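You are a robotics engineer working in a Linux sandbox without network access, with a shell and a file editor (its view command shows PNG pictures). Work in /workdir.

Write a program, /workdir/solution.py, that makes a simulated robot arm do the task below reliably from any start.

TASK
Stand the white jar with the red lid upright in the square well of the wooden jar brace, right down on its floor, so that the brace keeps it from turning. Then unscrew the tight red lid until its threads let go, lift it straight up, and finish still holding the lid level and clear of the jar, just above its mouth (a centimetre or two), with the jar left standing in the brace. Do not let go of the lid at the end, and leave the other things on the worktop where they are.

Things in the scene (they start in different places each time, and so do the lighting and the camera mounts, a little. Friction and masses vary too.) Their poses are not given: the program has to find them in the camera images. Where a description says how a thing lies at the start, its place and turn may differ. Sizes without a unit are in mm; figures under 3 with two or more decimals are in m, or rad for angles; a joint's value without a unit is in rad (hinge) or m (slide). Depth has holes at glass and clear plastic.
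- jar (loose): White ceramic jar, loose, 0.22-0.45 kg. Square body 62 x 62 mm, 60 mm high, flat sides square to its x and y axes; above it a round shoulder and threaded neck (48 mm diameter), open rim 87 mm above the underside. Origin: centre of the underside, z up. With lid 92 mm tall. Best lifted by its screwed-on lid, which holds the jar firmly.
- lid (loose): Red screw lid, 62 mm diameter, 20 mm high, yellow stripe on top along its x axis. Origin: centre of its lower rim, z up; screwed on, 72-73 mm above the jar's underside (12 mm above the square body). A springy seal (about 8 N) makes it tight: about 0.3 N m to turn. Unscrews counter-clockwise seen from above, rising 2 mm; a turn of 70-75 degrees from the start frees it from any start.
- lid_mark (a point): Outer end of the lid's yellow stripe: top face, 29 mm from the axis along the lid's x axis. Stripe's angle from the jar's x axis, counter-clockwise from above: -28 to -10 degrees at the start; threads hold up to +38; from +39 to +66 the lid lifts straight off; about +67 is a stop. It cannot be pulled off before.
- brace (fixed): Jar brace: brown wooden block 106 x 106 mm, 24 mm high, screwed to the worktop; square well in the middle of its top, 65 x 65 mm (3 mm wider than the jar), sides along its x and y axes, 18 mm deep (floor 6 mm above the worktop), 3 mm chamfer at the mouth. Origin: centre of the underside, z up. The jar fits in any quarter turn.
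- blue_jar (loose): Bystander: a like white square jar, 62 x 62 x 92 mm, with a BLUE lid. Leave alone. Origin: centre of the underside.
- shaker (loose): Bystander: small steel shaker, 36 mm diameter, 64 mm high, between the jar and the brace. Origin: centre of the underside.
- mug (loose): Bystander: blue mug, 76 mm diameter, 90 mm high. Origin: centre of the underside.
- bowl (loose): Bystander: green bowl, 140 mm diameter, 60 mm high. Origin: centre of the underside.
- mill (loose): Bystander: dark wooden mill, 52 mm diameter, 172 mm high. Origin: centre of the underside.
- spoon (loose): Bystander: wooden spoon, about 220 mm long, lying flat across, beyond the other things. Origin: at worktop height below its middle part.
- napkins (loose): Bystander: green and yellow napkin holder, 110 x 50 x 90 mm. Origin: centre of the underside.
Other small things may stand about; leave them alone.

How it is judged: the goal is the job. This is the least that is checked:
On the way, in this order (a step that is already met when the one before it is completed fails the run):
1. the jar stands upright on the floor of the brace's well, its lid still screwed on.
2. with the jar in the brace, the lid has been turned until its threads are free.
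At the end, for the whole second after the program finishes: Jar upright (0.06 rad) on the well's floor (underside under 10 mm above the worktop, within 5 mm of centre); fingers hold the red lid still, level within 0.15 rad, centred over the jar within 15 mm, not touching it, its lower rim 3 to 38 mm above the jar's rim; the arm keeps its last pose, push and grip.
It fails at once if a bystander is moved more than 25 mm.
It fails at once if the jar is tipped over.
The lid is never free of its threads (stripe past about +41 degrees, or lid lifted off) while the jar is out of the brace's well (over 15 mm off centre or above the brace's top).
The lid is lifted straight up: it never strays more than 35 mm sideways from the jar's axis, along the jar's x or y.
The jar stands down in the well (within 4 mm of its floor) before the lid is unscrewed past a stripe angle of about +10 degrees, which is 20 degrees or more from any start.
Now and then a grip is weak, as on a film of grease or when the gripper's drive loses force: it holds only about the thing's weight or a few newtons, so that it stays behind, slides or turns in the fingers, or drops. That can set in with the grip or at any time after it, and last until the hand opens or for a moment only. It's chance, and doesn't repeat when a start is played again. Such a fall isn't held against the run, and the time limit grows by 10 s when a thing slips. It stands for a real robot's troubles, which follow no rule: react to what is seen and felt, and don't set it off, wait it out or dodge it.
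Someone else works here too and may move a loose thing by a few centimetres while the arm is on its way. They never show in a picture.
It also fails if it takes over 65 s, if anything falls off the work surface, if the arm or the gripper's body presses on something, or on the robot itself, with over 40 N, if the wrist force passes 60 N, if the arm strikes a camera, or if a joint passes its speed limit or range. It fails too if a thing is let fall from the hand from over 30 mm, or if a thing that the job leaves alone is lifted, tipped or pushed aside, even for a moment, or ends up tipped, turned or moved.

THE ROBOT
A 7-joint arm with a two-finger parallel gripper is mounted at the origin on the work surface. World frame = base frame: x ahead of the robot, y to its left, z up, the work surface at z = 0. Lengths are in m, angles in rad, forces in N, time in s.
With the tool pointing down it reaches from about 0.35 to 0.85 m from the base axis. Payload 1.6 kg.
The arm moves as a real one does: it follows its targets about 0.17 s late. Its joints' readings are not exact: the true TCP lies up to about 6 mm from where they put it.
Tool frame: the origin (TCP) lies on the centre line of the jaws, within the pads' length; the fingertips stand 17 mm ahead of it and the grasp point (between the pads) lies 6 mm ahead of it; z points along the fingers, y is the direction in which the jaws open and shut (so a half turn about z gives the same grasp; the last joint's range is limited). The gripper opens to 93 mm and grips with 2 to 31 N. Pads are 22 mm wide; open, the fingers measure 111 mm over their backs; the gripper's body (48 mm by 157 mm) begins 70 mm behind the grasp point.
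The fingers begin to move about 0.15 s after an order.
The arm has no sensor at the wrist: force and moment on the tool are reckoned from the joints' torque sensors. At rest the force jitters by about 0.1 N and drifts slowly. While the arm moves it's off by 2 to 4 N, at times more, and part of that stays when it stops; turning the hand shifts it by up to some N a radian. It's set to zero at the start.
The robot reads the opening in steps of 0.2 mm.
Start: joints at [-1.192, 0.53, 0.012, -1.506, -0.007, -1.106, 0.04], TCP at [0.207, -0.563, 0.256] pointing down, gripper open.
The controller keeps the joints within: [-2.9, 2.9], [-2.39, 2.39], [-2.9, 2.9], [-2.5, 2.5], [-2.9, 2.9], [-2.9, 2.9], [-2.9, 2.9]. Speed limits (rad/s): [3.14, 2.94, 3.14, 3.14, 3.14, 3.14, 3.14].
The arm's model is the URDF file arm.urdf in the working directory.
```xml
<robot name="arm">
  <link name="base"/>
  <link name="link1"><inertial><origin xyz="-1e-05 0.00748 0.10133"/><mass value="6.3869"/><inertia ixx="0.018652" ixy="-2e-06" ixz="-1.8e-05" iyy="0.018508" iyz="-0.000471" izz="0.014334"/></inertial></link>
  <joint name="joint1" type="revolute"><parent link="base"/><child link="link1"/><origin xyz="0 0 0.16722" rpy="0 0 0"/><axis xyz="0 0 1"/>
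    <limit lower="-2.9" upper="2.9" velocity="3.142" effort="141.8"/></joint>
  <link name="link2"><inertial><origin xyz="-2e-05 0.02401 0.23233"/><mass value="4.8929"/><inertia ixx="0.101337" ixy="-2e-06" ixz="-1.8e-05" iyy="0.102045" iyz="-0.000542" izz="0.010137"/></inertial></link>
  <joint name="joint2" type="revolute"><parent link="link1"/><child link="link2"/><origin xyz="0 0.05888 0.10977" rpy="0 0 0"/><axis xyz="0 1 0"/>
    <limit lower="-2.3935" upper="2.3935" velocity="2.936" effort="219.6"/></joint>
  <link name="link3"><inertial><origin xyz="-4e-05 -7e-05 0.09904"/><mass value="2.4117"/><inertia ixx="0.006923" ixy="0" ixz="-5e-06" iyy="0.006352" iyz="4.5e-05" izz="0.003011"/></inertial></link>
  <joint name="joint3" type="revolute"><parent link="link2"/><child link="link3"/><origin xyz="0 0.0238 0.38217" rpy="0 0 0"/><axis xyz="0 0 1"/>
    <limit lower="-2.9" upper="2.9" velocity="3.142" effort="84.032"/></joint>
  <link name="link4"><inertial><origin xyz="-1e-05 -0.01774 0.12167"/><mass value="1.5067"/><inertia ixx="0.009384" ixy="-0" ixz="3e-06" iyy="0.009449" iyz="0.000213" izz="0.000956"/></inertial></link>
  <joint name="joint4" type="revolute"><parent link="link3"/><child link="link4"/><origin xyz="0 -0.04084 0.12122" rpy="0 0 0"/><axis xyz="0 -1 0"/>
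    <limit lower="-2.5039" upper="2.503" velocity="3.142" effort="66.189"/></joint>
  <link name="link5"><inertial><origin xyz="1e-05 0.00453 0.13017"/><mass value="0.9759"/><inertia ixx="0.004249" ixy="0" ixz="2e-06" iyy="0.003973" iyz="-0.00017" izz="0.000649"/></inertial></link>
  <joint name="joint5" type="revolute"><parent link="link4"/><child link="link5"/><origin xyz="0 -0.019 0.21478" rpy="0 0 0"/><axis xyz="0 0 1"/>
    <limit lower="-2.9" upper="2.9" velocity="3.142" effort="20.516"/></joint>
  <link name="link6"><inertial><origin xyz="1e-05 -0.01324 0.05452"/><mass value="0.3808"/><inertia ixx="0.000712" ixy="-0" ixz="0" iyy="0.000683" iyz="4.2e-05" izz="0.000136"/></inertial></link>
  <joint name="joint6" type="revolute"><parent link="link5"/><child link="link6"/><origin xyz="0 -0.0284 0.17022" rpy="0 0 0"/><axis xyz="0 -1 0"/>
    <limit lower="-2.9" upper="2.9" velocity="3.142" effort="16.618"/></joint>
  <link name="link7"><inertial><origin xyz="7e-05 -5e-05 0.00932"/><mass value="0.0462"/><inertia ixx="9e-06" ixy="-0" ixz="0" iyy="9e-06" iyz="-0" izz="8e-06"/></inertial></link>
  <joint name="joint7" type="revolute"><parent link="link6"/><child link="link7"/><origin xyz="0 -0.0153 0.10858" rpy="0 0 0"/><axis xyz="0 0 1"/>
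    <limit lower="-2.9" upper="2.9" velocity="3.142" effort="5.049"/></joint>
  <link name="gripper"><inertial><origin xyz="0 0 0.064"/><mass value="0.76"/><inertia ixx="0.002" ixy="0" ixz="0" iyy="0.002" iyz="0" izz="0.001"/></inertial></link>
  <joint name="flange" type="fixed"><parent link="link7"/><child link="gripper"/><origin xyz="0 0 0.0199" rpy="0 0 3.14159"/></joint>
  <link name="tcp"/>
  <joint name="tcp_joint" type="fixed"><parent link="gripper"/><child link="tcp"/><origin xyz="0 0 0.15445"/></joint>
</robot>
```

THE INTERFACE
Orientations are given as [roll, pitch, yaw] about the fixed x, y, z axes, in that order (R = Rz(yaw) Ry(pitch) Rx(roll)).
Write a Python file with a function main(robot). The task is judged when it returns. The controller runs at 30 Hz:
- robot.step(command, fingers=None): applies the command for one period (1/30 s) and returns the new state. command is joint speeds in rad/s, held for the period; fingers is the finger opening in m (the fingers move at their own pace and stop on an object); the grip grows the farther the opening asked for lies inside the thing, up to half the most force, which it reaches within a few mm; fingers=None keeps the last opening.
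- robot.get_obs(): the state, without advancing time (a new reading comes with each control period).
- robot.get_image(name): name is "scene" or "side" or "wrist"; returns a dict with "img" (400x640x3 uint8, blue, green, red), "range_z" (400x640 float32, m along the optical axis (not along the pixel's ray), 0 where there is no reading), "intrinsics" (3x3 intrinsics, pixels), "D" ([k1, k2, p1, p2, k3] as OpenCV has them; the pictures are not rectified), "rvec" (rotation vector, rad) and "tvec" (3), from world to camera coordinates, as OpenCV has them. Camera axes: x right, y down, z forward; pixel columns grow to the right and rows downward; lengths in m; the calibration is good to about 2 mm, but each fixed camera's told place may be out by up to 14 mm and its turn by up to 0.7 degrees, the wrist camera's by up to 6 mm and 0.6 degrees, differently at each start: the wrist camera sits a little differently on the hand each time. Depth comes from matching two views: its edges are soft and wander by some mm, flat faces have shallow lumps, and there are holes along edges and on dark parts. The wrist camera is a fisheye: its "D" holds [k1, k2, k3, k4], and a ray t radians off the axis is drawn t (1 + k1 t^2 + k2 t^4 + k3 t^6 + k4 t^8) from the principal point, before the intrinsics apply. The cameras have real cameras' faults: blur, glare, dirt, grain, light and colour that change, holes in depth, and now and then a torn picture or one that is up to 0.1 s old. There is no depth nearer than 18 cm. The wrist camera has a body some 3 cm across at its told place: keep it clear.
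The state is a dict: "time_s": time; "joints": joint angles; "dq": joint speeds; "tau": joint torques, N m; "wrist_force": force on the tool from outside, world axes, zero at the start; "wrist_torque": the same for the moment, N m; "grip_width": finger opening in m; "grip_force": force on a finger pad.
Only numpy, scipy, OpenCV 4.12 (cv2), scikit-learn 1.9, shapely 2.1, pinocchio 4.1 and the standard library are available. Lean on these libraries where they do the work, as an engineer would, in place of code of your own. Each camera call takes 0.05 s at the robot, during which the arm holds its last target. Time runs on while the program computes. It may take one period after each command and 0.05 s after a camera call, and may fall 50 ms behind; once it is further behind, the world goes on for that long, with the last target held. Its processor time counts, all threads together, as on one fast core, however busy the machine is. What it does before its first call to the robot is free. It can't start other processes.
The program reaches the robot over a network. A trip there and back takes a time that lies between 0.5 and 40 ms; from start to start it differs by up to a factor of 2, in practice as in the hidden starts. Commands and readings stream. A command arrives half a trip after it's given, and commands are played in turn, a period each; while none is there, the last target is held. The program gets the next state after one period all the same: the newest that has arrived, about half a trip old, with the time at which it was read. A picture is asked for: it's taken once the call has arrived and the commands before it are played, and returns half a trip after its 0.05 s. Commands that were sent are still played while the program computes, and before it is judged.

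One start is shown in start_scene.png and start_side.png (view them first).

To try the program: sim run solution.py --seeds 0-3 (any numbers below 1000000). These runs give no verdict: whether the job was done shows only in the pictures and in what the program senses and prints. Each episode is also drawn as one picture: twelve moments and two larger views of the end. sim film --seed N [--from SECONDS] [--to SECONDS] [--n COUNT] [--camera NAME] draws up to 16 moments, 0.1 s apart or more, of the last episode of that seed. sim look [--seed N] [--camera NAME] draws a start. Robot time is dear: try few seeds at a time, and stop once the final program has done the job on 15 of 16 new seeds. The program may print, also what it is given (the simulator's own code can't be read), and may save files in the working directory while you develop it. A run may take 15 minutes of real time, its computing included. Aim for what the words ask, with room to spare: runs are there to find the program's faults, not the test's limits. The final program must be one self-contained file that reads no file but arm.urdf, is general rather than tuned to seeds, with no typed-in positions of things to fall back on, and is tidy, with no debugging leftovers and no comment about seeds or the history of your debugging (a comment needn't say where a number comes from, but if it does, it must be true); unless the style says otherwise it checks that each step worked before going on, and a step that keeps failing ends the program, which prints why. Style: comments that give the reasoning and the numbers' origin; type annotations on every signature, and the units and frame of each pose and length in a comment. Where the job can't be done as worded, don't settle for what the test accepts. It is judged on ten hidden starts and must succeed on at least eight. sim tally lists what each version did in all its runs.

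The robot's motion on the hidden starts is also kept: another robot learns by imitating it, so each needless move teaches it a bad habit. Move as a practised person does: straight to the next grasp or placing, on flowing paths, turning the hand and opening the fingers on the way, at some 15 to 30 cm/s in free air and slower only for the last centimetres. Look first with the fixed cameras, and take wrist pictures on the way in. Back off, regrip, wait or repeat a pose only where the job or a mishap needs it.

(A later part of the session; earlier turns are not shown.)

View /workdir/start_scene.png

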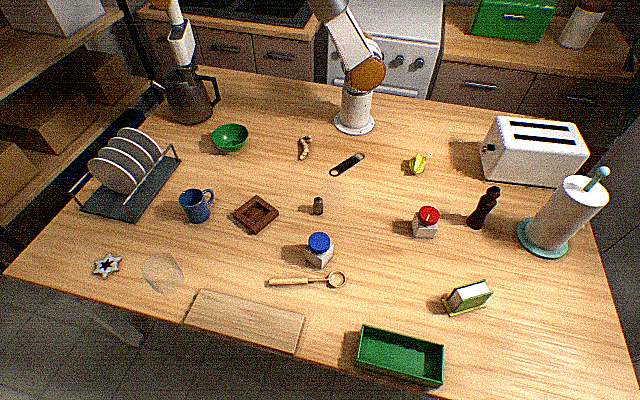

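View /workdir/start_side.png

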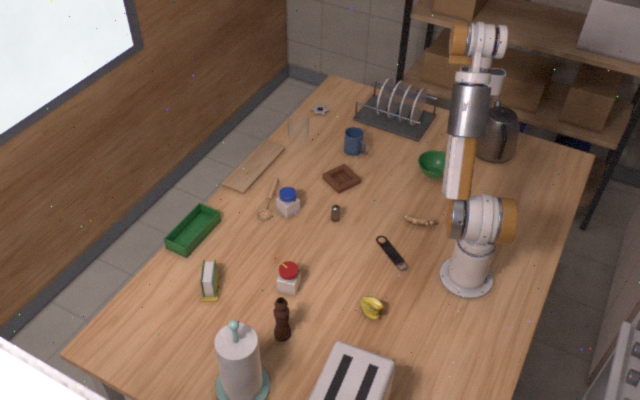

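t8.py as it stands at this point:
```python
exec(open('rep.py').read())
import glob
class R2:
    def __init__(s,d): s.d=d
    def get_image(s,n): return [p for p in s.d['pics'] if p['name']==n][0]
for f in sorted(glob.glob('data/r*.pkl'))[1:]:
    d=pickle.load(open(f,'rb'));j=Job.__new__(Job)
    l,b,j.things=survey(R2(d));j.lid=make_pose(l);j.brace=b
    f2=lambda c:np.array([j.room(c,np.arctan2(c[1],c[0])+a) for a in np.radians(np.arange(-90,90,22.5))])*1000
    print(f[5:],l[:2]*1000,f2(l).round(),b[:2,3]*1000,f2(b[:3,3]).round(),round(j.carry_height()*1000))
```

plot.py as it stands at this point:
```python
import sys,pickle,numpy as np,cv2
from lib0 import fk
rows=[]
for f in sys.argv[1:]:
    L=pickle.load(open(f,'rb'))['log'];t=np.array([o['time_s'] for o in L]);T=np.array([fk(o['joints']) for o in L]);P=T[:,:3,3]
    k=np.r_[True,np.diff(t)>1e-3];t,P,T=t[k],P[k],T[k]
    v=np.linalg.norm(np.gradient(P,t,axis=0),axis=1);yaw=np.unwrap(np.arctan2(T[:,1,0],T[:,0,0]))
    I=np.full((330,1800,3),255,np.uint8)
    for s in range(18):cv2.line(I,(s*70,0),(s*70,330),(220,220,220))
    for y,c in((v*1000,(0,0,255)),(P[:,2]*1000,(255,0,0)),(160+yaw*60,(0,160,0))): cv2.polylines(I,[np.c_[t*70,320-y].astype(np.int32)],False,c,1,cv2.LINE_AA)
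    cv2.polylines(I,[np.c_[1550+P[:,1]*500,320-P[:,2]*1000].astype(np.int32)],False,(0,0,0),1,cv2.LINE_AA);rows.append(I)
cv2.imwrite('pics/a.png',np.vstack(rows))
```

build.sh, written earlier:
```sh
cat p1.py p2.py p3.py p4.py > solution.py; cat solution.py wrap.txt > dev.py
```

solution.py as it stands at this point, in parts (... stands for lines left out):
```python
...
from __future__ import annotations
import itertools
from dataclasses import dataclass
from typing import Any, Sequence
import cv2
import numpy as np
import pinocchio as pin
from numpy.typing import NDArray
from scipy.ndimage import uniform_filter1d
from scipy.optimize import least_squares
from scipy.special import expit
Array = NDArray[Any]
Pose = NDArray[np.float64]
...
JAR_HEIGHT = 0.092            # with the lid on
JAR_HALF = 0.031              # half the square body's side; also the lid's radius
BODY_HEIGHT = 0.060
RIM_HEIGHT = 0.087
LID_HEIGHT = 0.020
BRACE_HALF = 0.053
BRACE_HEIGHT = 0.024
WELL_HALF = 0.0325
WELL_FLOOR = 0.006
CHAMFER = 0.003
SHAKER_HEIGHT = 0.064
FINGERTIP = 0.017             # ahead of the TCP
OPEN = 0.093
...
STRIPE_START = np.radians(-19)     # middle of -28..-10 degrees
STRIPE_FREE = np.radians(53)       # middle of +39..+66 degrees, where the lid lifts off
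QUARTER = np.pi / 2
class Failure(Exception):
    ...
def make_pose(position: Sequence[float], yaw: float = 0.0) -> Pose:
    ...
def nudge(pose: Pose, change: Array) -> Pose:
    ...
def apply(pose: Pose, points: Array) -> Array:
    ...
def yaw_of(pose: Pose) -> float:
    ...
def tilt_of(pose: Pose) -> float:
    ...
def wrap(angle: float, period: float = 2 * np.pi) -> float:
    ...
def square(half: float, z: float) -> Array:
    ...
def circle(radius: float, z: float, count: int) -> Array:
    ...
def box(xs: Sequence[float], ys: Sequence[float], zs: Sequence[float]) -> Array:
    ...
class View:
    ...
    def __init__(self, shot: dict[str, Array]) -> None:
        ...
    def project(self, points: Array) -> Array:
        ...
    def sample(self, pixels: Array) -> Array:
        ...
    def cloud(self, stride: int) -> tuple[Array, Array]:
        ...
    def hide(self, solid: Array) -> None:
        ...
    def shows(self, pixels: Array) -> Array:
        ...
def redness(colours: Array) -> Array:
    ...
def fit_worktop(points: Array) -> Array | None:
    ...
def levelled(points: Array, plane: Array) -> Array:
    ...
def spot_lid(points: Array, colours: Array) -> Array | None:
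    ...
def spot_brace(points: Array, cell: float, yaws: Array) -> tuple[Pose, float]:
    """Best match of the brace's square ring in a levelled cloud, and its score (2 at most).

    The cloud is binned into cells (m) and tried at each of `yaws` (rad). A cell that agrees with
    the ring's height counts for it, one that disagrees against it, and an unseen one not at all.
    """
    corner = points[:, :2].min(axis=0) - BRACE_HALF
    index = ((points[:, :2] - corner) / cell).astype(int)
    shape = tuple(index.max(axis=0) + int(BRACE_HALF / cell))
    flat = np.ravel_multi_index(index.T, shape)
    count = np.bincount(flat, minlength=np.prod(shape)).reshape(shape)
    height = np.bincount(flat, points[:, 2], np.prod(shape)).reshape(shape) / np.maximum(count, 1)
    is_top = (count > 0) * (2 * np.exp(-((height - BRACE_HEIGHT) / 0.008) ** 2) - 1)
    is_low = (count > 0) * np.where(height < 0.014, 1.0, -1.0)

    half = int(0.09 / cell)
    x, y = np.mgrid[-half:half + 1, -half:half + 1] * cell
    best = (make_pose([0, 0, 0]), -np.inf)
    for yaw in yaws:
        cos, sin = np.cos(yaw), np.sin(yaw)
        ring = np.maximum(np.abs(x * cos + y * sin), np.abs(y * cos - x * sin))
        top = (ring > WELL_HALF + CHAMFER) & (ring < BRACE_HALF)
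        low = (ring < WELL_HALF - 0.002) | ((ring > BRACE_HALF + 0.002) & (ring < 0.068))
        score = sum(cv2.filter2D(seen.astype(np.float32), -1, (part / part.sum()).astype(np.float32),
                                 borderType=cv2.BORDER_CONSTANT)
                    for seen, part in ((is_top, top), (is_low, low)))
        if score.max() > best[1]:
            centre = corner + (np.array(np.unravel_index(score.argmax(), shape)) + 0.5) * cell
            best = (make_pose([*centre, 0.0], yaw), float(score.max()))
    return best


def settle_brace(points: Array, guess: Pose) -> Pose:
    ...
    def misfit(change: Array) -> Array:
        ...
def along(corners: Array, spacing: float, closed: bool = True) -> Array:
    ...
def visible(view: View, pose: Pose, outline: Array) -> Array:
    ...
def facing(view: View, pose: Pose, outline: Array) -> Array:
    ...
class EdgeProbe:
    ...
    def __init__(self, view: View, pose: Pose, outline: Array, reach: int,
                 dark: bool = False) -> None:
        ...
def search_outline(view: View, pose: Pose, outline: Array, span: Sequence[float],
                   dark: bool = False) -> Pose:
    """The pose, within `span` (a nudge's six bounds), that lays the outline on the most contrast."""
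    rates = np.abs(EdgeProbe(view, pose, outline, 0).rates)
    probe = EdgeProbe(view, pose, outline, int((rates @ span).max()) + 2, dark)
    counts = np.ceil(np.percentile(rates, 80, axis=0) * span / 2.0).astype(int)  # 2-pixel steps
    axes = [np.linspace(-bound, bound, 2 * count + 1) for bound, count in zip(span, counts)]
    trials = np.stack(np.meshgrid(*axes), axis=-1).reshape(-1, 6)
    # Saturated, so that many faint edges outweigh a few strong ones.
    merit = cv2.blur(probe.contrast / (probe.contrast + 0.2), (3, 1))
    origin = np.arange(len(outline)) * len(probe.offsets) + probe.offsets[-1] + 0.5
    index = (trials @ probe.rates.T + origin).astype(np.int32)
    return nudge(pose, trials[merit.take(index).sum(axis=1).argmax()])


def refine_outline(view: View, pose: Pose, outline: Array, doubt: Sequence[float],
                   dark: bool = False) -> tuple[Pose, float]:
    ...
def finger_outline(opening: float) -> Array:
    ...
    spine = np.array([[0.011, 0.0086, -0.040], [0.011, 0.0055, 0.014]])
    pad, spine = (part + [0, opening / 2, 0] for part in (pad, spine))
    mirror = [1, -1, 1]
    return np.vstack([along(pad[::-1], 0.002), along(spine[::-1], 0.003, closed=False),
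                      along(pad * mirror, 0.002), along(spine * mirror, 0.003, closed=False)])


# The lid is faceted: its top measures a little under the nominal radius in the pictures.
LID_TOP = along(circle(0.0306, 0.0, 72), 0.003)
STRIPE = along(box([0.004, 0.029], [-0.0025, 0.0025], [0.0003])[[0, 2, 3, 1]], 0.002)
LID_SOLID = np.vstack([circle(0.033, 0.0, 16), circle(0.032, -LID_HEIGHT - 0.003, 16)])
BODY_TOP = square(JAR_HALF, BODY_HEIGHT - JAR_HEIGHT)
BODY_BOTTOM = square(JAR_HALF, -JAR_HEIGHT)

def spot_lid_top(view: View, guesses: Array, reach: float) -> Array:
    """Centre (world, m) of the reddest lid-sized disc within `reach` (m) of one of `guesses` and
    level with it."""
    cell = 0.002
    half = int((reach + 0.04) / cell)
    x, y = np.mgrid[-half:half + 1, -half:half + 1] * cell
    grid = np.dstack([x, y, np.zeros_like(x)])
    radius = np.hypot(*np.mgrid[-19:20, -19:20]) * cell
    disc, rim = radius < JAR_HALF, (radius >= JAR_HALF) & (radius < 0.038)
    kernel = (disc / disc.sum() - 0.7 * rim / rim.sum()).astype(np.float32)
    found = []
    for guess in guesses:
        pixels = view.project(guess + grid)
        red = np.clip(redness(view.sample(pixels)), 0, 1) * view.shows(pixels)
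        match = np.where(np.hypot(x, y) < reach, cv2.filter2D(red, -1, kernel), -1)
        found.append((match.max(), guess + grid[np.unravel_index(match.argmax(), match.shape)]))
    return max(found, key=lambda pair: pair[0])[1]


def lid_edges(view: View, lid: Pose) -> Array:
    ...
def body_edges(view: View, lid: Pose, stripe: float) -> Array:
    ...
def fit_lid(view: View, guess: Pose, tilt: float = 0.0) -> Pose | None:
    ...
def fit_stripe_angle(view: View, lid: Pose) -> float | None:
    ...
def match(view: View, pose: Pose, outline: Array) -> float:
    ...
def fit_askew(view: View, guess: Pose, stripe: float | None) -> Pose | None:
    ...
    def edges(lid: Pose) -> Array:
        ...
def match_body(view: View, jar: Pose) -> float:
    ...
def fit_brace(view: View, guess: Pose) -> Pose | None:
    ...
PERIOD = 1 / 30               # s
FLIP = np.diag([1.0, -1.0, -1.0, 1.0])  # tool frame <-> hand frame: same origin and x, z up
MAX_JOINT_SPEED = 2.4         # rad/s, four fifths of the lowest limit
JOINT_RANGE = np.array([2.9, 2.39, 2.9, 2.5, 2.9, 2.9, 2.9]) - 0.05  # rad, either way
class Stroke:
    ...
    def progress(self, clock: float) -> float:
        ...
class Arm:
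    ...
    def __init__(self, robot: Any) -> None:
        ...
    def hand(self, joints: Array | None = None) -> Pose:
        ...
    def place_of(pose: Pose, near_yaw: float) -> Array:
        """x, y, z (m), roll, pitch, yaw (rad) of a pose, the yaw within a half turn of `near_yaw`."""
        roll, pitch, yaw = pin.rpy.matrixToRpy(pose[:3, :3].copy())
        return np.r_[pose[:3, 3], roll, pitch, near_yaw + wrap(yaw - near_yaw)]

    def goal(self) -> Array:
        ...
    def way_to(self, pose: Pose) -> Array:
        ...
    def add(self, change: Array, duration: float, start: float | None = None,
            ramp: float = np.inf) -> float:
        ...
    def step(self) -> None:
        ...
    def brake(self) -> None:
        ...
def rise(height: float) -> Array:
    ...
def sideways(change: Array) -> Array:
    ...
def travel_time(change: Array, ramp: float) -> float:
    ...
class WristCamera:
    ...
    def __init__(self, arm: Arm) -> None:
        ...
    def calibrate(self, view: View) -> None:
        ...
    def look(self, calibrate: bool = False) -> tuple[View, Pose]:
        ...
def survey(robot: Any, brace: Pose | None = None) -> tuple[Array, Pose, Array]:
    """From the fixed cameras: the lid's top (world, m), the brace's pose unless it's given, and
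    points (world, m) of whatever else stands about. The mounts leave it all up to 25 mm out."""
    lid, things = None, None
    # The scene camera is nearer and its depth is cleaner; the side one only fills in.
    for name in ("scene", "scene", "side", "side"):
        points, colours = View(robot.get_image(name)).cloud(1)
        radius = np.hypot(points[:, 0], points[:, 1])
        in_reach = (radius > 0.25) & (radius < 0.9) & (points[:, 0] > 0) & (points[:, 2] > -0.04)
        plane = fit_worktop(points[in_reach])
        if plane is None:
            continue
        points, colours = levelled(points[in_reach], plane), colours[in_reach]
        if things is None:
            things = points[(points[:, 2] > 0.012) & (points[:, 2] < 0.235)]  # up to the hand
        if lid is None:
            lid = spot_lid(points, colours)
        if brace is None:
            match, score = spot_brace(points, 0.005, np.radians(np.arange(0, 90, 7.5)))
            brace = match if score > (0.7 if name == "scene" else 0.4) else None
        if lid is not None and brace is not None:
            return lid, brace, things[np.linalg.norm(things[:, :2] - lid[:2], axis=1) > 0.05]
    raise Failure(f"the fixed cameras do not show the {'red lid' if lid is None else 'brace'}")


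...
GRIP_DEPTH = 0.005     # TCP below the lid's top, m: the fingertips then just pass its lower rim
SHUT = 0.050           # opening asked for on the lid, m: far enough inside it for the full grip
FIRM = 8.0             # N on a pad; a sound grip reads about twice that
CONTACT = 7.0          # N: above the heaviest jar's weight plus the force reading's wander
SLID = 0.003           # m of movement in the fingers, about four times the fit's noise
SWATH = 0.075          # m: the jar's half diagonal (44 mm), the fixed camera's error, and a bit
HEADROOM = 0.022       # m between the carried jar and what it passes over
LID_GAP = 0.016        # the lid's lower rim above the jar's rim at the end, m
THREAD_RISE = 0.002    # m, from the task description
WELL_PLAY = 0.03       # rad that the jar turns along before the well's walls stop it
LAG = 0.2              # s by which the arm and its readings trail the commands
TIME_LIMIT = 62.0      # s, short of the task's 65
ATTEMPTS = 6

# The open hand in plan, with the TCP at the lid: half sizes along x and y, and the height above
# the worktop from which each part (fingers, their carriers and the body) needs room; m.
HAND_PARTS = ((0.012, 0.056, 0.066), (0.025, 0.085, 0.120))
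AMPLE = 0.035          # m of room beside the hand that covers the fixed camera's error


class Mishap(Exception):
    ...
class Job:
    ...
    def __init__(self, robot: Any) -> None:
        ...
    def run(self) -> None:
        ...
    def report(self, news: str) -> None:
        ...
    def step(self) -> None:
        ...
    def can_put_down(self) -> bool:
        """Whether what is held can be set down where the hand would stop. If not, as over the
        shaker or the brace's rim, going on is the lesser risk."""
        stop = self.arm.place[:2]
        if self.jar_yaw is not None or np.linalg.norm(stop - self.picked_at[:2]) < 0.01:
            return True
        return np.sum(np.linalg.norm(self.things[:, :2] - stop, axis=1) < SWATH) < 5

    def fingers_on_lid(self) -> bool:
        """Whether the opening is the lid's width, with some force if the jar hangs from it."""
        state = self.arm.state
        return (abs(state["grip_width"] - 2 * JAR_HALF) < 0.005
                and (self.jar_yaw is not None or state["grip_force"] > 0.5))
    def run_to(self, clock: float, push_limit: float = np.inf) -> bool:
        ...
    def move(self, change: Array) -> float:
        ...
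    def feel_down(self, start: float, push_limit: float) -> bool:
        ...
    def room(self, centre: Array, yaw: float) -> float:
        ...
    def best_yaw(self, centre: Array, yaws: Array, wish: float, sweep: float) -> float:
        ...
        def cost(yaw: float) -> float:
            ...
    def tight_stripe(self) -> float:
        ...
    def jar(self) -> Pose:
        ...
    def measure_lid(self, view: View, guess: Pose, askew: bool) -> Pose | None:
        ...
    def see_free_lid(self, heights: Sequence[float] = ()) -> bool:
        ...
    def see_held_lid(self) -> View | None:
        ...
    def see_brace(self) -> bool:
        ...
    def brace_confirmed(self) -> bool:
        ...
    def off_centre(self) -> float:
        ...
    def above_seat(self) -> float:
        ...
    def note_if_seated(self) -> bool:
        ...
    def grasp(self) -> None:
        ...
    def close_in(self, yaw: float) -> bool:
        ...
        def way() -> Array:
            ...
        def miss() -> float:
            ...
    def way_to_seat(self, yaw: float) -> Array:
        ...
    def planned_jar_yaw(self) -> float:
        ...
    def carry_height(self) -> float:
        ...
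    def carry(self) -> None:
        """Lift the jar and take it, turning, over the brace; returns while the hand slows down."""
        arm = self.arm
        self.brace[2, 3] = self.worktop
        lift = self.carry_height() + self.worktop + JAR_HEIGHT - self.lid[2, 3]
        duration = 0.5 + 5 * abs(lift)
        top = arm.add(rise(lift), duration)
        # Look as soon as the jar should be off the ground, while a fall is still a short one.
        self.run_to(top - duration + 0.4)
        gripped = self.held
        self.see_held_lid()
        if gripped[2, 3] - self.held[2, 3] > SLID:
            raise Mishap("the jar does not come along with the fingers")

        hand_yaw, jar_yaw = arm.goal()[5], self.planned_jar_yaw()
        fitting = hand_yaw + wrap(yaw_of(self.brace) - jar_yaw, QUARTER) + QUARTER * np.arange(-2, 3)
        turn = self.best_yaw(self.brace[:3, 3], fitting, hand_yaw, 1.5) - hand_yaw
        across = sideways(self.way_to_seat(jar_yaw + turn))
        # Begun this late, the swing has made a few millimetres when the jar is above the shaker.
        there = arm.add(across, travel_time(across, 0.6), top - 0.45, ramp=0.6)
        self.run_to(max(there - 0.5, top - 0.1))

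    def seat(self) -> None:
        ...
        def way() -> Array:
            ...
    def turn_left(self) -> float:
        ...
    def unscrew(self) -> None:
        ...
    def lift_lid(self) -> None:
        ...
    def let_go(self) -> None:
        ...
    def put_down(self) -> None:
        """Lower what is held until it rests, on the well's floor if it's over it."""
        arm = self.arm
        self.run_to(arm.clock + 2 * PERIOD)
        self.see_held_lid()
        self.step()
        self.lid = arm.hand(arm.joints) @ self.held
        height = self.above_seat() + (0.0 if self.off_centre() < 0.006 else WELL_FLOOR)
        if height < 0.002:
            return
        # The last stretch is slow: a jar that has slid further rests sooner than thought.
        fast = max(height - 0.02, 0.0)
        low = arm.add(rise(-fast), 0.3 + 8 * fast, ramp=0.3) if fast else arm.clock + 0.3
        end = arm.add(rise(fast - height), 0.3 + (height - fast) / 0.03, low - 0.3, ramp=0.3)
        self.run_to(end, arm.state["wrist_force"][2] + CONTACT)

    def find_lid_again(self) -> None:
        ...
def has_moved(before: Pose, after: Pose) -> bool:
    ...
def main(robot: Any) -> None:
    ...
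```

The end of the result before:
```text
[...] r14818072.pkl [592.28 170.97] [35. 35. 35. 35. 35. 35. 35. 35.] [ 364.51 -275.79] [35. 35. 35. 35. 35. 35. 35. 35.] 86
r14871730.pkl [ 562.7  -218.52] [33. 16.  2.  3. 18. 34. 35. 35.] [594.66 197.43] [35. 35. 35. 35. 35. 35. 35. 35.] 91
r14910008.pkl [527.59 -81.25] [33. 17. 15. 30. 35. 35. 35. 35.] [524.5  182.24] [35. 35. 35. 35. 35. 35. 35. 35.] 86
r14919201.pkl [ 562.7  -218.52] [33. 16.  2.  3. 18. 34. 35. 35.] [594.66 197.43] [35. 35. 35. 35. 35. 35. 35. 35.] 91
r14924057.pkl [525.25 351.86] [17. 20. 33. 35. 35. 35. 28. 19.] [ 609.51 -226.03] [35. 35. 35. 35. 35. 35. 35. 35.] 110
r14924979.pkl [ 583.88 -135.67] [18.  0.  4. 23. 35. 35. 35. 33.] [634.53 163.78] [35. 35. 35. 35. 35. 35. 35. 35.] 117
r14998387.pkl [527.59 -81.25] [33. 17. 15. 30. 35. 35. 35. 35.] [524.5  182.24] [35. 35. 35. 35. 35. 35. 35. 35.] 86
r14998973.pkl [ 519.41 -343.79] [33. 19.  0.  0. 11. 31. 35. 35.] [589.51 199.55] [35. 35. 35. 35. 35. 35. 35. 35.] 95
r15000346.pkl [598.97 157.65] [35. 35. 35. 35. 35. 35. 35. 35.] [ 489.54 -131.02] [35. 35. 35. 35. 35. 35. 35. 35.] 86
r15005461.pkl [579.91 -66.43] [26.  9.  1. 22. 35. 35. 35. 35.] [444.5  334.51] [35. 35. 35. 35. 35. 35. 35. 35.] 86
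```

```bash
cd /workdir; python3 - <<'E'
def edit(f,pairs):
    s=open(f).read()
    for a,b in pairs:
        assert a in s,a
        s=s.replace(a,b)
    open(f,'w').write(s)
edit('p3.py',[("            return lid, brace, things[np.linalg.norm(things[:, :2] - lid[:2], axis=1) > 0.05]",
"""            # Leave out the jar itself, and the smear of depth behind its lid.
            return lid, brace, things[np.linalg.norm(things[:, :2] - lid[:2], axis=1) > 0.065]"""),
("of a pose, the yaw within a half turn of `near_yaw`.","of a pose, the yaw within pi of `near_yaw`.")])
edit('p4.py',[('''        stop = self.arm.place[:2]
        if self.jar_yaw is not None or np.linalg.norm(stop - self.picked_at[:2]) < 0.01:
            return True
        return np.sum(np.linalg.norm(self.things[:, :2] - stop, axis=1) < SWATH) < 5
''','''        stop = self.arm.place[:2]
        if self.jar_yaw is not None or self.over_pick():
            return True
        return bool(np.linalg.norm(self.brace[:2, 3] - stop) > SWATH + BRACE_HALF
                    and np.sum(np.linalg.norm(self.things[:, :2] - stop, axis=1) < SWATH) < 5)

    def over_pick(self) -> bool:
        """Whether the hand's target is still over the place where it gripped the lid."""
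        return bool(np.linalg.norm(self.arm.place[:2] - self.picked_at[:2]) < 0.01)
'''),
('''        height = self.above_seat() + (0.0 if self.off_centre() < 0.006 else WELL_FLOOR)
''','''        if self.over_pick():
            height = self.lid[2, 3] - self.picked_at[2]
        else:
            height = self.above_seat() + (0.0 if self.off_centre() < 0.006 else WELL_FLOOR)
'''),
("Lower what is held until it rests, on the well's floor if it's over it.","Lower what is held until it rests: where it came from, in the well or on the worktop."),
("        fitting = hand_yaw + wrap(yaw_of(self.brace) - jar_yaw, QUARTER) + QUARTER * np.arange(-2, 3)\n        turn = self.best_yaw(self.brace[:3, 3], fitting, hand_yaw, 1.5) - hand_yaw",
"        turns = wrap(yaw_of(self.brace) - jar_yaw, QUARTER) + QUARTER * np.arange(-2, 3)\n        unscrewing = STRIPE_FREE + WELL_PLAY - self.tight_stripe()\n        turn = self.best_yaw(self.brace[:3, 3], hand_yaw + turns, hand_yaw, unscrewing) - hand_yaw"),
("ATTEMPTS = 6\n","ATTEMPTS = 6           # grips\n"),
])
edit('p2.py',[('''    found = []
''','''    scores, centres = [], []
'''),('''        match = np.where(np.hypot(x, y) < reach, cv2.filter2D(red, -1, kernel), -1)
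        found.append((match.max(), guess + grid[np.unravel_index(match.argmax(), match.shape)]))
    return max(found, key=lambda pair: pair[0])[1]''','''        score = np.where(np.hypot(x, y) < reach, cv2.filter2D(red, -1, kernel), -1)
        scores.append(score.max())
        centres.append(guess + grid[np.unravel_index(score.argmax(), score.shape)])
    return centres[np.argmax(scores)]'''),
("# The lid is faceted: its top measures a little under the nominal radius in the pictures.","# Outlines and corners in the lid's or jar's frame, m. The faceted lid's radius, a little under\n# the nominal one, and the stripe's width and inner end were measured in wrist pictures.")])
edit('p1.py',[('''        score = sum(cv2.filter2D(seen.astype(np.float32), -1, (part / part.sum()).astype(np.float32),
                                 borderType=cv2.BORDER_CONSTANT)
                    for seen, part in ((is_top, top), (is_low, low)))''','''        score = sum(cv2.filter2D(seen.astype(np.float32), -1, np.float32(part / part.sum()),
                                 borderType=cv2.BORDER_CONSTANT)
                    for seen, part in ((is_top, top), (is_low, low)))'''),
("The pose, within `span` (a nudge's six bounds), that lays the outline on the most contrast.","The pose, within `span` (bounds of a nudge; m, rad), that best lays the outline on edges.")])
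E
sh build.sh; awk 'length>100{print FILENAME": "FNR": "length}' solution.py; OMP_NUM_THREADS=1 python3 t8.py | cut -c1-80; sed -n '1,/^# ---* job/p' solution.py | sed -n '25,50p;160,470p'
```

```bash
cd /workdir; sleep 5; sim run dev.py --seeds 20-23 | grep -v drawn; python3 plot.py $(ls -t data/r* | head -4)
```

View /workdir/pics/a.png

```text
r14345256.pkl [ 454.21 -210.57] [35. 35. 35. 35. 35. 35. 35. 35.] [519.54  99.98
r14345570.pkl [480.07 266.97] [35. 35. 35. 35. 35. 35. 35. 35.] [494.51 -52.66] 
r14346144.pkl [513.98 133.02] [35. 35. 35. 35. 35. 35. 35. 35.] [ 449.58 -165.99
r14695166.pkl [ 559.27 -249.09] [35. 35. 35. 35. 35. 35. 35. 35.] [529.57 330.63
r14695425.pkl [494.82 -53.91] [35. 35. 35. 35. 35. 35. 35. 35.] [549.62 149.52] 
r14699459.pkl [474.1  230.12] [35. 35. 35. 35. 35. 35. 35. 35.] [ 464.59 -140.68
r14699632.pkl [ 426.62 -131.29] [35. 35. 35. 35. 35. 35. 35. 35.] [594.58 178.37
r14816484.pkl [ 568.2  -196.38] [35. 35. 35. 35. 35. 35. 35. 35.] [619.56 209.24
r14816537.pkl [613.26  70.03] [35. 35. 35. 35. 35. 29. 29. 34.] [ 584.54 -117.55
r14817567.pkl [505.91 198.7 ] [35. 35. 35. 35. 35. 35. 35. 35.] [ 579.55 -207.04
r14818072.pkl [592.28 170.97] [35. 35. 35. 35. 35. 35. 35. 35.] [ 364.51 -275.79
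r14871730.pkl [ 562.7  -218.52] [35. 35. 35. 35. 35. 35. 35. 35.] [594.66 197.43
r14910008.pkl [527.59 -81.25] [35. 35. 35. 35. 35. 35. 35. 35.] [524.5  182.24] 
r14919201.pkl [ 562.7  -218.52] [35. 35. 35. 35. 35. 35. 35. 35.] [594.66 197.43
r14924057.pkl [525.25 351.86] [18. 20. 33. 35. 35. 35. 29. 20.] [ 609.51 -226.03
r14924979.pkl [ 583.88 -135.67] [35. 35. 35. 35. 35. 35. 35. 35.] [634.53 163.78
r14998387.pkl [527.59 -81.25] [35. 35. 35. 35. 35. 35. 35. 35.] [524.5  182.24] 
r14998973.pkl [ 519.41 -343.79] [35. 35. 35. 35. 35. 35. 35. 35.] [589.51 199.55
r15000346.pkl [598.97 157.65] [35. 35. 35. 35. 35. 35. 35. 35.] [ 489.54 -131.02
r15005461.pkl [579.91 -66.43] [35. 35. 35. 35. 35. 35. 35. 35.] [444.5  334.51] 
Array = NDArray[Any]
Pose = NDArray[np.float64]

# Sizes from the task description, in m.
JAR_HEIGHT = 0.092            # with the lid on
JAR_HALF = 0.031              # half the square body's side; also the lid's radius
BODY_HEIGHT = 0.060
RIM_HEIGHT = 0.087
LID_HEIGHT = 0.020
BRACE_HALF = 0.053
BRACE_HEIGHT = 0.024
WELL_HALF = 0.0325
WELL_FLOOR = 0.006
CHAMFER = 0.003
SHAKER_HEIGHT = 0.064
FINGERTIP = 0.017             # ahead of the TCP
OPEN = 0.093

# The stripe's angle from the jar's x axis, in rad, from the task description.
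STRIPE_START = np.radians(-19)     # middle of -28..-10 degrees
STRIPE_FREE = np.radians(53)       # middle of +39..+66 degrees, where the lid lifts off
QUARTER = np.pi / 2


class Failure(Exception):
    """A step could not be done; the message says why."""
    """How red each colour is, whatever its brightness: 0.3 to 0.8 on the lid, about 0 on wood."""
    blue, green, red = np.moveaxis(colours, -1, 0)
    return (red - green - np.abs(green - blue)) / (red + 15)


def fit_worktop(points: Array) -> Array | None:
    """Plane z = a x + b y + c (world, m) of the worktop as (a, b, c), if enough of it is seen."""
    near = points[np.abs(points[:, 2]) < 0.04]
    near = near[::1 + len(near) // 3000]
    if len(near) < 300:
        return None
    terms = np.c_[near[:, :2], np.ones(len(near))]
    plane = np.array([0.0, 0.0, np.median(near[:, 2])])
    for band in (0.015, 0.008, 0.005, 0.004):
        on_plane = np.abs(near[:, 2] - terms @ plane) < band
        plane = np.linalg.lstsq(terms[on_plane], near[on_plane, 2], rcond=None)[0]
    return plane


def levelled(points: Array, plane: Array) -> Array:
    """World points (m) with their heights counted from the fitted worktop."""
    return np.c_[points[:, :2], points[:, 2] - points[:, :2] @ plane[:2] - plane[2]]


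# ---------------------------------------------------------------------------- rough search

def spot_lid(points: Array, colours: Array) -> Array | None:
    """Centre (world, m) of the red lid's top in a levelled cloud, if there is one."""
    red = points[(redness(colours) > 0.25) & (np.abs(points[:, 2] - JAR_HEIGHT - 0.01) < 0.03)]
    red = red[::1 + len(red) // 500]
    if len(red) < 20:
        return None
    # The top is the densest level patch of the lid's size; stray red specks have few neighbours.
    apart = red[:, None] - red
    together = (np.linalg.norm(apart[..., :2], axis=-1) < 0.045) & (np.abs(apart[..., 2]) < 0.012)
    top = red[together[together.sum(axis=1).argmax()]]
    if len(top) < 20 or top[:, :2].std(axis=0).min() < 0.008:
        return None
    return np.r_[top[:, :2].mean(axis=0), np.median(top[:, 2])]


def spot_brace(points: Array, cell: float, yaws: Array) -> tuple[Pose, float]:
    """Best match of the brace's square ring in a levelled cloud, and its score (2 at most).

    The cloud is binned into cells (m) and tried at each of `yaws` (rad). A cell that agrees with
    the ring's height counts for it, one that disagrees against it, and an unseen one not at all.
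    """
    corner = points[:, :2].min(axis=0) - BRACE_HALF
    index = ((points[:, :2] - corner) / cell).astype(int)
    shape = tuple(index.max(axis=0) + int(BRACE_HALF / cell))
    flat = np.ravel_multi_index(index.T, shape)
    count = np.bincount(flat, minlength=np.prod(shape)).reshape(shape)
    height = np.bincount(flat, points[:, 2], np.prod(shape)).reshape(shape) / np.maximum(count, 1)
    is_top = (count > 0) * (2 * np.exp(-((height - BRACE_HEIGHT) / 0.008) ** 2) - 1)
    is_low = (count > 0) * np.where(height < 0.014, 1.0, -1.0)

    half = int(0.09 / cell)
    x, y = np.mgrid[-half:half + 1, -half:half + 1] * cell
    best = (make_pose([0, 0, 0]), -np.inf)
    for yaw in yaws:
        cos, sin = np.cos(yaw), np.sin(yaw)
        ring = np.maximum(np.abs(x * cos + y * sin), np.abs(y * cos - x * sin))
        top = (ring > WELL_HALF + CHAMFER) & (ring < BRACE_HALF)
        low = (ring < WELL_HALF - 0.002) | ((ring > BRACE_HALF + 0.002) & (ring < 0.068))
        score = sum(cv2.filter2D(seen.astype(np.float32), -1, np.float32(part / part.sum()),
                                 borderType=cv2.BORDER_CONSTANT)
                    for seen, part in ((is_top, top), (is_low, low)))
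        if score.max() > best[1]:
            centre = corner + (np.array(np.unravel_index(score.argmax(), shape)) + 0.5) * cell
            best = (make_pose([*centre, 0.0], yaw), float(score.max()))
    return best


def settle_brace(points: Array, guess: Pose) -> Pose:
    """The brace's pose near `guess` by least squares on the heights of a levelled cloud."""
    local = apply(np.linalg.inv(guess), points)
    near = np.abs(local[:, :2]).max(axis=1) < 0.066
    (x, y), height = local[near, :2].T, points[near, 2]

    def misfit(change: Array) -> Array:
        """Height errors (m), for a change of x, y (m), yaw (rad) and the depth edges' swell (m)."""
        dx, dy, yaw, swell = change
        ring = np.maximum(np.abs(x - dx + yaw * y), np.abs(y - dy - yaw * x))
        softness = 0.0015  # of depth edges, m
        floor = WELL_FLOOR + (BRACE_HEIGHT - WELL_FLOOR) * expit(
            (ring - WELL_HALF + swell) / softness)
        return floor * expit((BRACE_HALF + swell - ring) / softness) - height

    dx, dy, yaw, _ = least_squares(misfit, np.zeros(4), x_scale=[0.001, 0.001, 0.02, 0.001],
                                   loss="soft_l1", f_scale=0.003, max_nfev=8).x
    return guess @ make_pose([dx, dy, 0], yaw)


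# ------------------------------------------------------------------------- outline fitting

def along(corners: Array, spacing: float, closed: bool = True) -> Array:
    """An outline: points (m) about `spacing` apart along a polygon, each with its direction."""
    rows = []
    for start, end in list(zip(corners, np.roll(corners, -1, axis=0)))[:None if closed else -1]:
        length = np.linalg.norm(end - start)
        count = max(1, round(length / spacing))
        points = start + np.outer((np.arange(count) + 0.5) / count, end - start)
        rows.append(np.c_[points, np.tile((end - start) / length, (count, 1))])
    return np.vstack(rows)


def visible(view: View, pose: Pose, outline: Array) -> Array:
    """The part of an outline, given in the frame `pose`, that is in plain view."""
    return outline[view.shows(view.project(apply(pose, outline[:, :3])))]


def facing(view: View, pose: Pose, outline: Array) -> Array:
    """The part of a counter-clockwise level outline whose outer wall faces the camera."""
    sight = apply(np.linalg.inv(pose), view.pose[:3, 3]) - outline[:, :3]
    return outline[sight[:, 0] * outline[:, 4] - sight[:, 1] * outline[:, 3] > 0]


class EdgeProbe:
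    """The picture's contrast across an outline, up to `reach` pixels to either side of it.

    With `dark`, only edges count that are darker inside an outline running clockwise as seen.
    """

    def __init__(self, view: View, pose: Pose, outline: Array, reach: int,
                 dark: bool = False) -> None:
        points = outline[:, :3]
        pixels = view.project(apply(pose, points))
        tangent = view.project(apply(pose, points + 1e-4 * outline[:, 3:])) - pixels
        normal = tangent[:, ::-1] * [1, -1] / np.linalg.norm(tangent, axis=1, keepdims=True)
        nudged = view.project(np.stack([apply(nudge(pose, d), points) for d in 1e-4 * np.eye(6)]))
        # Pixels that each point moves across its edge, per m or rad of each part of a nudge.
        self.rates = np.sum((nudged - pixels) * normal, axis=-1).T / 1e-4
        self.offsets = np.arange(-reach, reach + 1)

        steps = np.arange(-reach - 1, reach + 2)[None, :, None]
        profile = view.sample(pixels[:, None] + steps * normal[:, None])
        change = (profile[:, 2:] - profile[:, :-2]) / (profile.mean(axis=1, keepdims=True) + 10)
        # A change of hue counts more than one of brightness, which shadows and grain give too.
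        grey = change.mean(axis=-1)
        self.contrast = np.hypot(grey, 2.5 * np.linalg.norm(change - grey[..., None], axis=-1))
        if dark:
            self.contrast = np.maximum(grey, 0)


def search_outline(view: View, pose: Pose, outline: Array, span: Sequence[float],
                   dark: bool = False) -> Pose:
    """The pose, within `span` (bounds of a nudge; m, rad), that best lays the outline on edges."""
    rates = np.abs(EdgeProbe(view, pose, outline, 0).rates)
    probe = EdgeProbe(view, pose, outline, int((rates @ span).max()) + 2, dark)
    counts = np.ceil(np.percentile(rates, 80, axis=0) * span / 2.0).astype(int)  # 2-pixel steps
    axes = [np.linspace(-bound, bound, 2 * count + 1) for bound, count in zip(span, counts)]
    trials = np.stack(np.meshgrid(*axes), axis=-1).reshape(-1, 6)
    # Saturated, so that many faint edges outweigh a few strong ones.
    merit = cv2.blur(probe.contrast / (probe.contrast + 0.2), (3, 1))
    origin = np.arange(len(outline)) * len(probe.offsets) + probe.offsets[-1] + 0.5
    index = (trials @ probe.rates.T + origin).astype(np.int32)
    return nudge(pose, trials[merit.take(index).sum(axis=1).argmax()])


def refine_outline(view: View, pose: Pose, outline: Array, doubt: Sequence[float],
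                   dark: bool = False) -> tuple[Pose, float]:
    """Least-squares fit of an outline to the nearest edges, and the share of it that found one.

    `doubt` is how far off each part of `pose` may be (m, rad); 0 keeps that part as it is.
    """
    probe = EdgeProbe(view, pose, outline, 9, dark)
    left, middle, right = probe.contrast[:, :-2], probe.contrast[:, 1:-1], probe.contrast[:, 2:]
    is_edge = (middle > left) & (middle >= right) & (middle > 0.03)
    place = probe.offsets[1:-1] + is_edge * (left - right) / np.minimum(
        2 * (left - 2 * middle + right), -1e-6)
    merit = is_edge * middle / (middle + 0.2)
    rates, change, rows = probe.rates * doubt, np.zeros(6), np.arange(len(outline))
    for tolerance in (3.0, 2.5, 2.0, 1.5, 1.2, 1.0, 1.0):  # pixels
        weights = merit * np.exp(-0.5 * ((place - (rates @ change)[:, None]) / tolerance) ** 2)
        pick = weights.argmax(axis=1)
        weighted = rates.T * weights[rows, pick]
        change = np.linalg.solve(weighted @ rates + np.eye(6), weighted @ place[rows, pick])
    found = is_edge[rows, pick] & (np.abs(place[rows, pick] - rates @ change) < 1.2)
    return nudge(pose, change * doubt), float(found.mean())


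def finger_outline(opening: float) -> Array:
    """Both pads' silhouettes and the fingers' backs (tool frame, m), clockwise as the wrist
    camera sees them. The sizes were fitted to its pictures."""
    face, back, half, tip, root = 0.0005, 0.0029, 0.0098, 0.016, -0.0253
    pad = np.array([[half, face, tip], [-half, face, tip], [-half, face, root],
                    [-half, back, root], [half, back, root], [half, back, tip]])
    spine = np.array([[0.011, 0.0086, -0.040], [0.011, 0.0055, 0.014]])
    pad, spine = (part + [0, opening / 2, 0] for part in (pad, spine))
    mirror = [1, -1, 1]
    return np.vstack([along(pad[::-1], 0.002), along(spine[::-1], 0.003, closed=False),
                      along(pad * mirror, 0.002), along(spine * mirror, 0.003, closed=False)])


# Outlines and corners in the lid's or jar's frame, m. The faceted lid's radius, a little under
# the nominal one, and the stripe's width and inner end were measured in wrist pictures.
LID_TOP = along(circle(0.0306, 0.0, 72), 0.003)
STRIPE = along(box([0.004, 0.029], [-0.0025, 0.0025], [0.0003])[[0, 2, 3, 1]], 0.002)
LID_SOLID = np.vstack([circle(0.033, 0.0, 16), circle(0.032, -LID_HEIGHT - 0.003, 16)])
BODY_TOP = square(JAR_HALF, BODY_HEIGHT - JAR_HEIGHT)
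BODY_BOTTOM = square(JAR_HALF, -JAR_HEIGHT)


def spot_lid_top(view: View, guesses: Array, reach: float) -> Array:
    """Centre (world, m) of the reddest lid-sized disc within `reach` (m) of one of `guesses` and
    level with it."""
    cell = 0.002
    half = int((reach + 0.04) / cell)
    x, y = np.mgrid[-half:half + 1, -half:half + 1] * cell
    grid = np.dstack([x, y, np.zeros_like(x)])
    radius = np.hypot(*np.mgrid[-19:20, -19:20]) * cell
    disc, rim = radius < JAR_HALF, (radius >= JAR_HALF) & (radius < 0.038)
    kernel = (disc / disc.sum() - 0.7 * rim / rim.sum()).astype(np.float32)
    scores, centres = [], []
    for guess in guesses:
        pixels = view.project(guess + grid)
        red = np.clip(redness(view.sample(pixels)), 0, 1) * view.shows(pixels)
        score = np.where(np.hypot(x, y) < reach, cv2.filter2D(red, -1, kernel), -1)
        scores.append(score.max())
        centres.append(guess + grid[np.unravel_index(score.argmax(), score.shape)])
    return centres[np.argmax(scores)]


def lid_edges(view: View, lid: Pose) -> Array:
    """The lid's top edge and the near side of its lower rim (lid frame, m), as far as seen."""
    lower = facing(view, lid, LID_TOP - [0, 0, LID_HEIGHT, 0, 0, 0])
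    return visible(view, lid, np.vstack([LID_TOP, lower]))


def body_edges(view: View, lid: Pose, stripe: float) -> Array:
    """The seen edges (lid frame, m) of the jar's body, with the lid's stripe at `stripe` (rad)."""
    top, bottom = (along(apply(make_pose([0, 0, 0], -stripe), corners), 0.002)
                   for corners in (BODY_TOP, BODY_BOTTOM))
    edges = visible(view, lid, np.vstack([top, facing(view, lid, bottom)]))
    cover = cv2.convexHull(view.project(apply(lid, LID_SOLID)).astype(np.float32))
    pixels = view.project(apply(lid, edges[:, :3]))
    return edges[[cv2.pointPolygonTest(cover, pixel, False) < 0 for pixel in pixels.tolist()]]


def fit_lid(view: View, guess: Pose, tilt: float = 0.0) -> Pose | None:
    """The lid's pose, x along its stripe, within a few millimetres and about `tilt` (rad) of
    `guess`; None if no striped red disc is there."""
    edges = lid_edges(view, guess)
    if len(edges) < len(LID_TOP) / 2:
        return None
    lid = search_outline(view, guess, edges, [0.006, 0.005, 0.008, 0, 0, 0])
    lid, _ = refine_outline(view, lid, edges, [0.004, 0.004, 0.004, tilt, tilt, 0])

    # Rings on the top face: the stripe is where they are least red.
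    rings = np.stack([circle(radius, 0.0, 180) for radius in np.linspace(0.012, 0.026, 5)])
    red = redness(view.sample(view.project(apply(lid, rings)))).mean(axis=0)
    if np.median(red) < 0.15 or np.median(red) - red.min() < 0.15:
        return None
    lid = lid @ make_pose([0, 0, 0], np.radians(2 * uniform_filter1d(red, 9, mode="wrap").argmin()))
    edges = np.vstack([lid_edges(view, lid), STRIPE])
    if tilt:  # A tilted lid shows much of its red side, and only the stripe tells top from side.
        lid = search_outline(view, lid, edges, [0.008, 0.008, 0.008, 0, 0, 0])
    lid, share = refine_outline(view, lid, edges, [0.002, 0.002, 0.002, tilt, tilt, 0.05])
    return lid if share > 0.55 else None


def fit_stripe_angle(view: View, lid: Pose) -> float | None:
    """A tight lid's stripe from the jar's x axis (rad), or None if the body can't be made out."""
    stripe = STRIPE_START
    edges = body_edges(view, lid, stripe)
    if len(edges) < 20:
        return None
    jar = search_outline(view, lid, edges, [0, 0, 0, 0, 0, np.radians(12)])
    stripe -= yaw_of(np.linalg.inv(lid) @ jar)
    edges = body_edges(view, lid, stripe)
    if len(edges) < 20:
        return None
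    jar, share = refine_outline(view, lid, edges, [0.0005, 0.0005, 0.0005, 0, 0, 0.05])
    return stripe - yaw_of(np.linalg.inv(lid) @ jar) if share > 0.45 else None


def match(view: View, pose: Pose, outline: Array) -> float:
    """Mean contrast (0 to 1) right on an outline."""
    if len(outline) == 0:
        return 0.0
    contrast = EdgeProbe(view, pose, outline, 1).contrast.max(axis=1)
    return float(np.mean(contrast / (contrast + 0.2)))


def fit_askew(view: View, guess: Pose, stripe: float | None) -> Pose | None:
    """Like `fit_lid`, for a lid that may have been knocked up to some 20 degrees out of true.

    `stripe` (rad) says how the jar's body is turned under it, or is None for a loosened lid.
    """
    def edges(lid: Pose) -> Array:
        """All that should be seen of the lid, and of the jar if it is fast to it."""
        body = [] if stripe is None else [body_edges(view, lid, stripe)]
        return np.vstack([lid_edges(view, lid), STRIPE, *body])

    plain = fit_lid(view, guess)
    # A tilt is believed only if it explains the picture clearly better than none does.
    best, to_beat = plain, 0.0 if plain is None else match(view, plain, edges(plain)) + 0.03
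    for roll, pitch in ((0, 0), (0.2, 0), (-0.2, 0), (0, 0.2), (0, -0.2)):
        lid = fit_lid(view, nudge(guess, np.array([0, 0, 0, roll, pitch, 0])), 0.1)
        if lid is None:
            continue
        if stripe is not None:
            lid = search_outline(view, lid, edges(lid), [0, 0, 0, 0.08, 0.08, 0])
            lid, _ = refine_outline(view, lid, edges(lid), [0.002, 0.002, 0.002, 0.05, 0.05, 0.02])
        score = match(view, lid, edges(lid))
        if score > to_beat:
            best, to_beat = lid, score
    return best


def match_body(view: View, jar: Pose) -> float:
```

```text
seed 20: ran (13.93 s, 0.28 s of it while the program computed)
  peaks (forces smoothed over 0.04 s; joint_speed as a share of its limit): {'wrist_N': 7.85, 'joint_speed': 0.32}
  printed:
      4.1 s: gripped the lid
      9.5 s: the jar stands in the well, 0.3 mm off centre and -0.9 mm from its floor
     11.5 s: the threads are free, with the stripe at +52 degrees
     12.6 s: done: the lid is held 16 mm above the jar's rim, 0.2 mm off centre
    data/r15172046.pkl
seed 21: ran (14.02 s, 0.14 s of it while the program computed)
  peaks (forces smoothed over 0.04 s; joint_speed as a share of its limit): {'wrist_N': 7.47, 'joint_speed': 0.32}
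  printed:
      5.6 s: gripped the lid
      9.7 s: the jar stands in the well, 0.2 mm off centre and +0.2 mm from its floor
     11.6 s: the threads are free, with the stripe at +53 degrees
     12.7 s: done: the lid is held 15 mm above the jar's rim, 0.3 mm off centre
    data/r15166619.pkl
seed 22: ran (16.32 s, 0.42 s of it while the program computed)
  peaks (forces smoothed over 0.04 s; joint_speed as a share of its limit): {'wrist_N': 6.83, 'joint_speed': 0.32}
  printed:
      4.6 s: gripped the lid
      5.2 s: the jar does not come along with the fingers; taking a new grip
      7.0 s: gripped the lid
     11.8 s: the jar stands in the well, 0.7 mm off centre and -0.2 mm from its floor
     13.8 s: the threads are free, with the stripe at +52 degrees
     15.0 s: done: the lid is held 16 mm above the jar's rim, 0.6 mm off centre
    data/r15179936.pkl
seed 23: ran (14.54 s, 0.15 s of it while the program computed)
  peaks (forces smoothed over 0.04 s; joint_speed as a share of its limit): {'wrist_N': 8.26, 'joint_speed': 0.32}
  printed:
      5.6 s: gripped the lid
      9.9 s: the jar stands in the well, 0.2 mm off centre and -1.1 mm from its floor
     12.1 s: the threads are free, with the stripe at +53 degrees
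     13.2 s: done: the lid is held 16 mm above the jar's rim, 0.4 mm off centre
    data/r15168309.pkl
4 run
```

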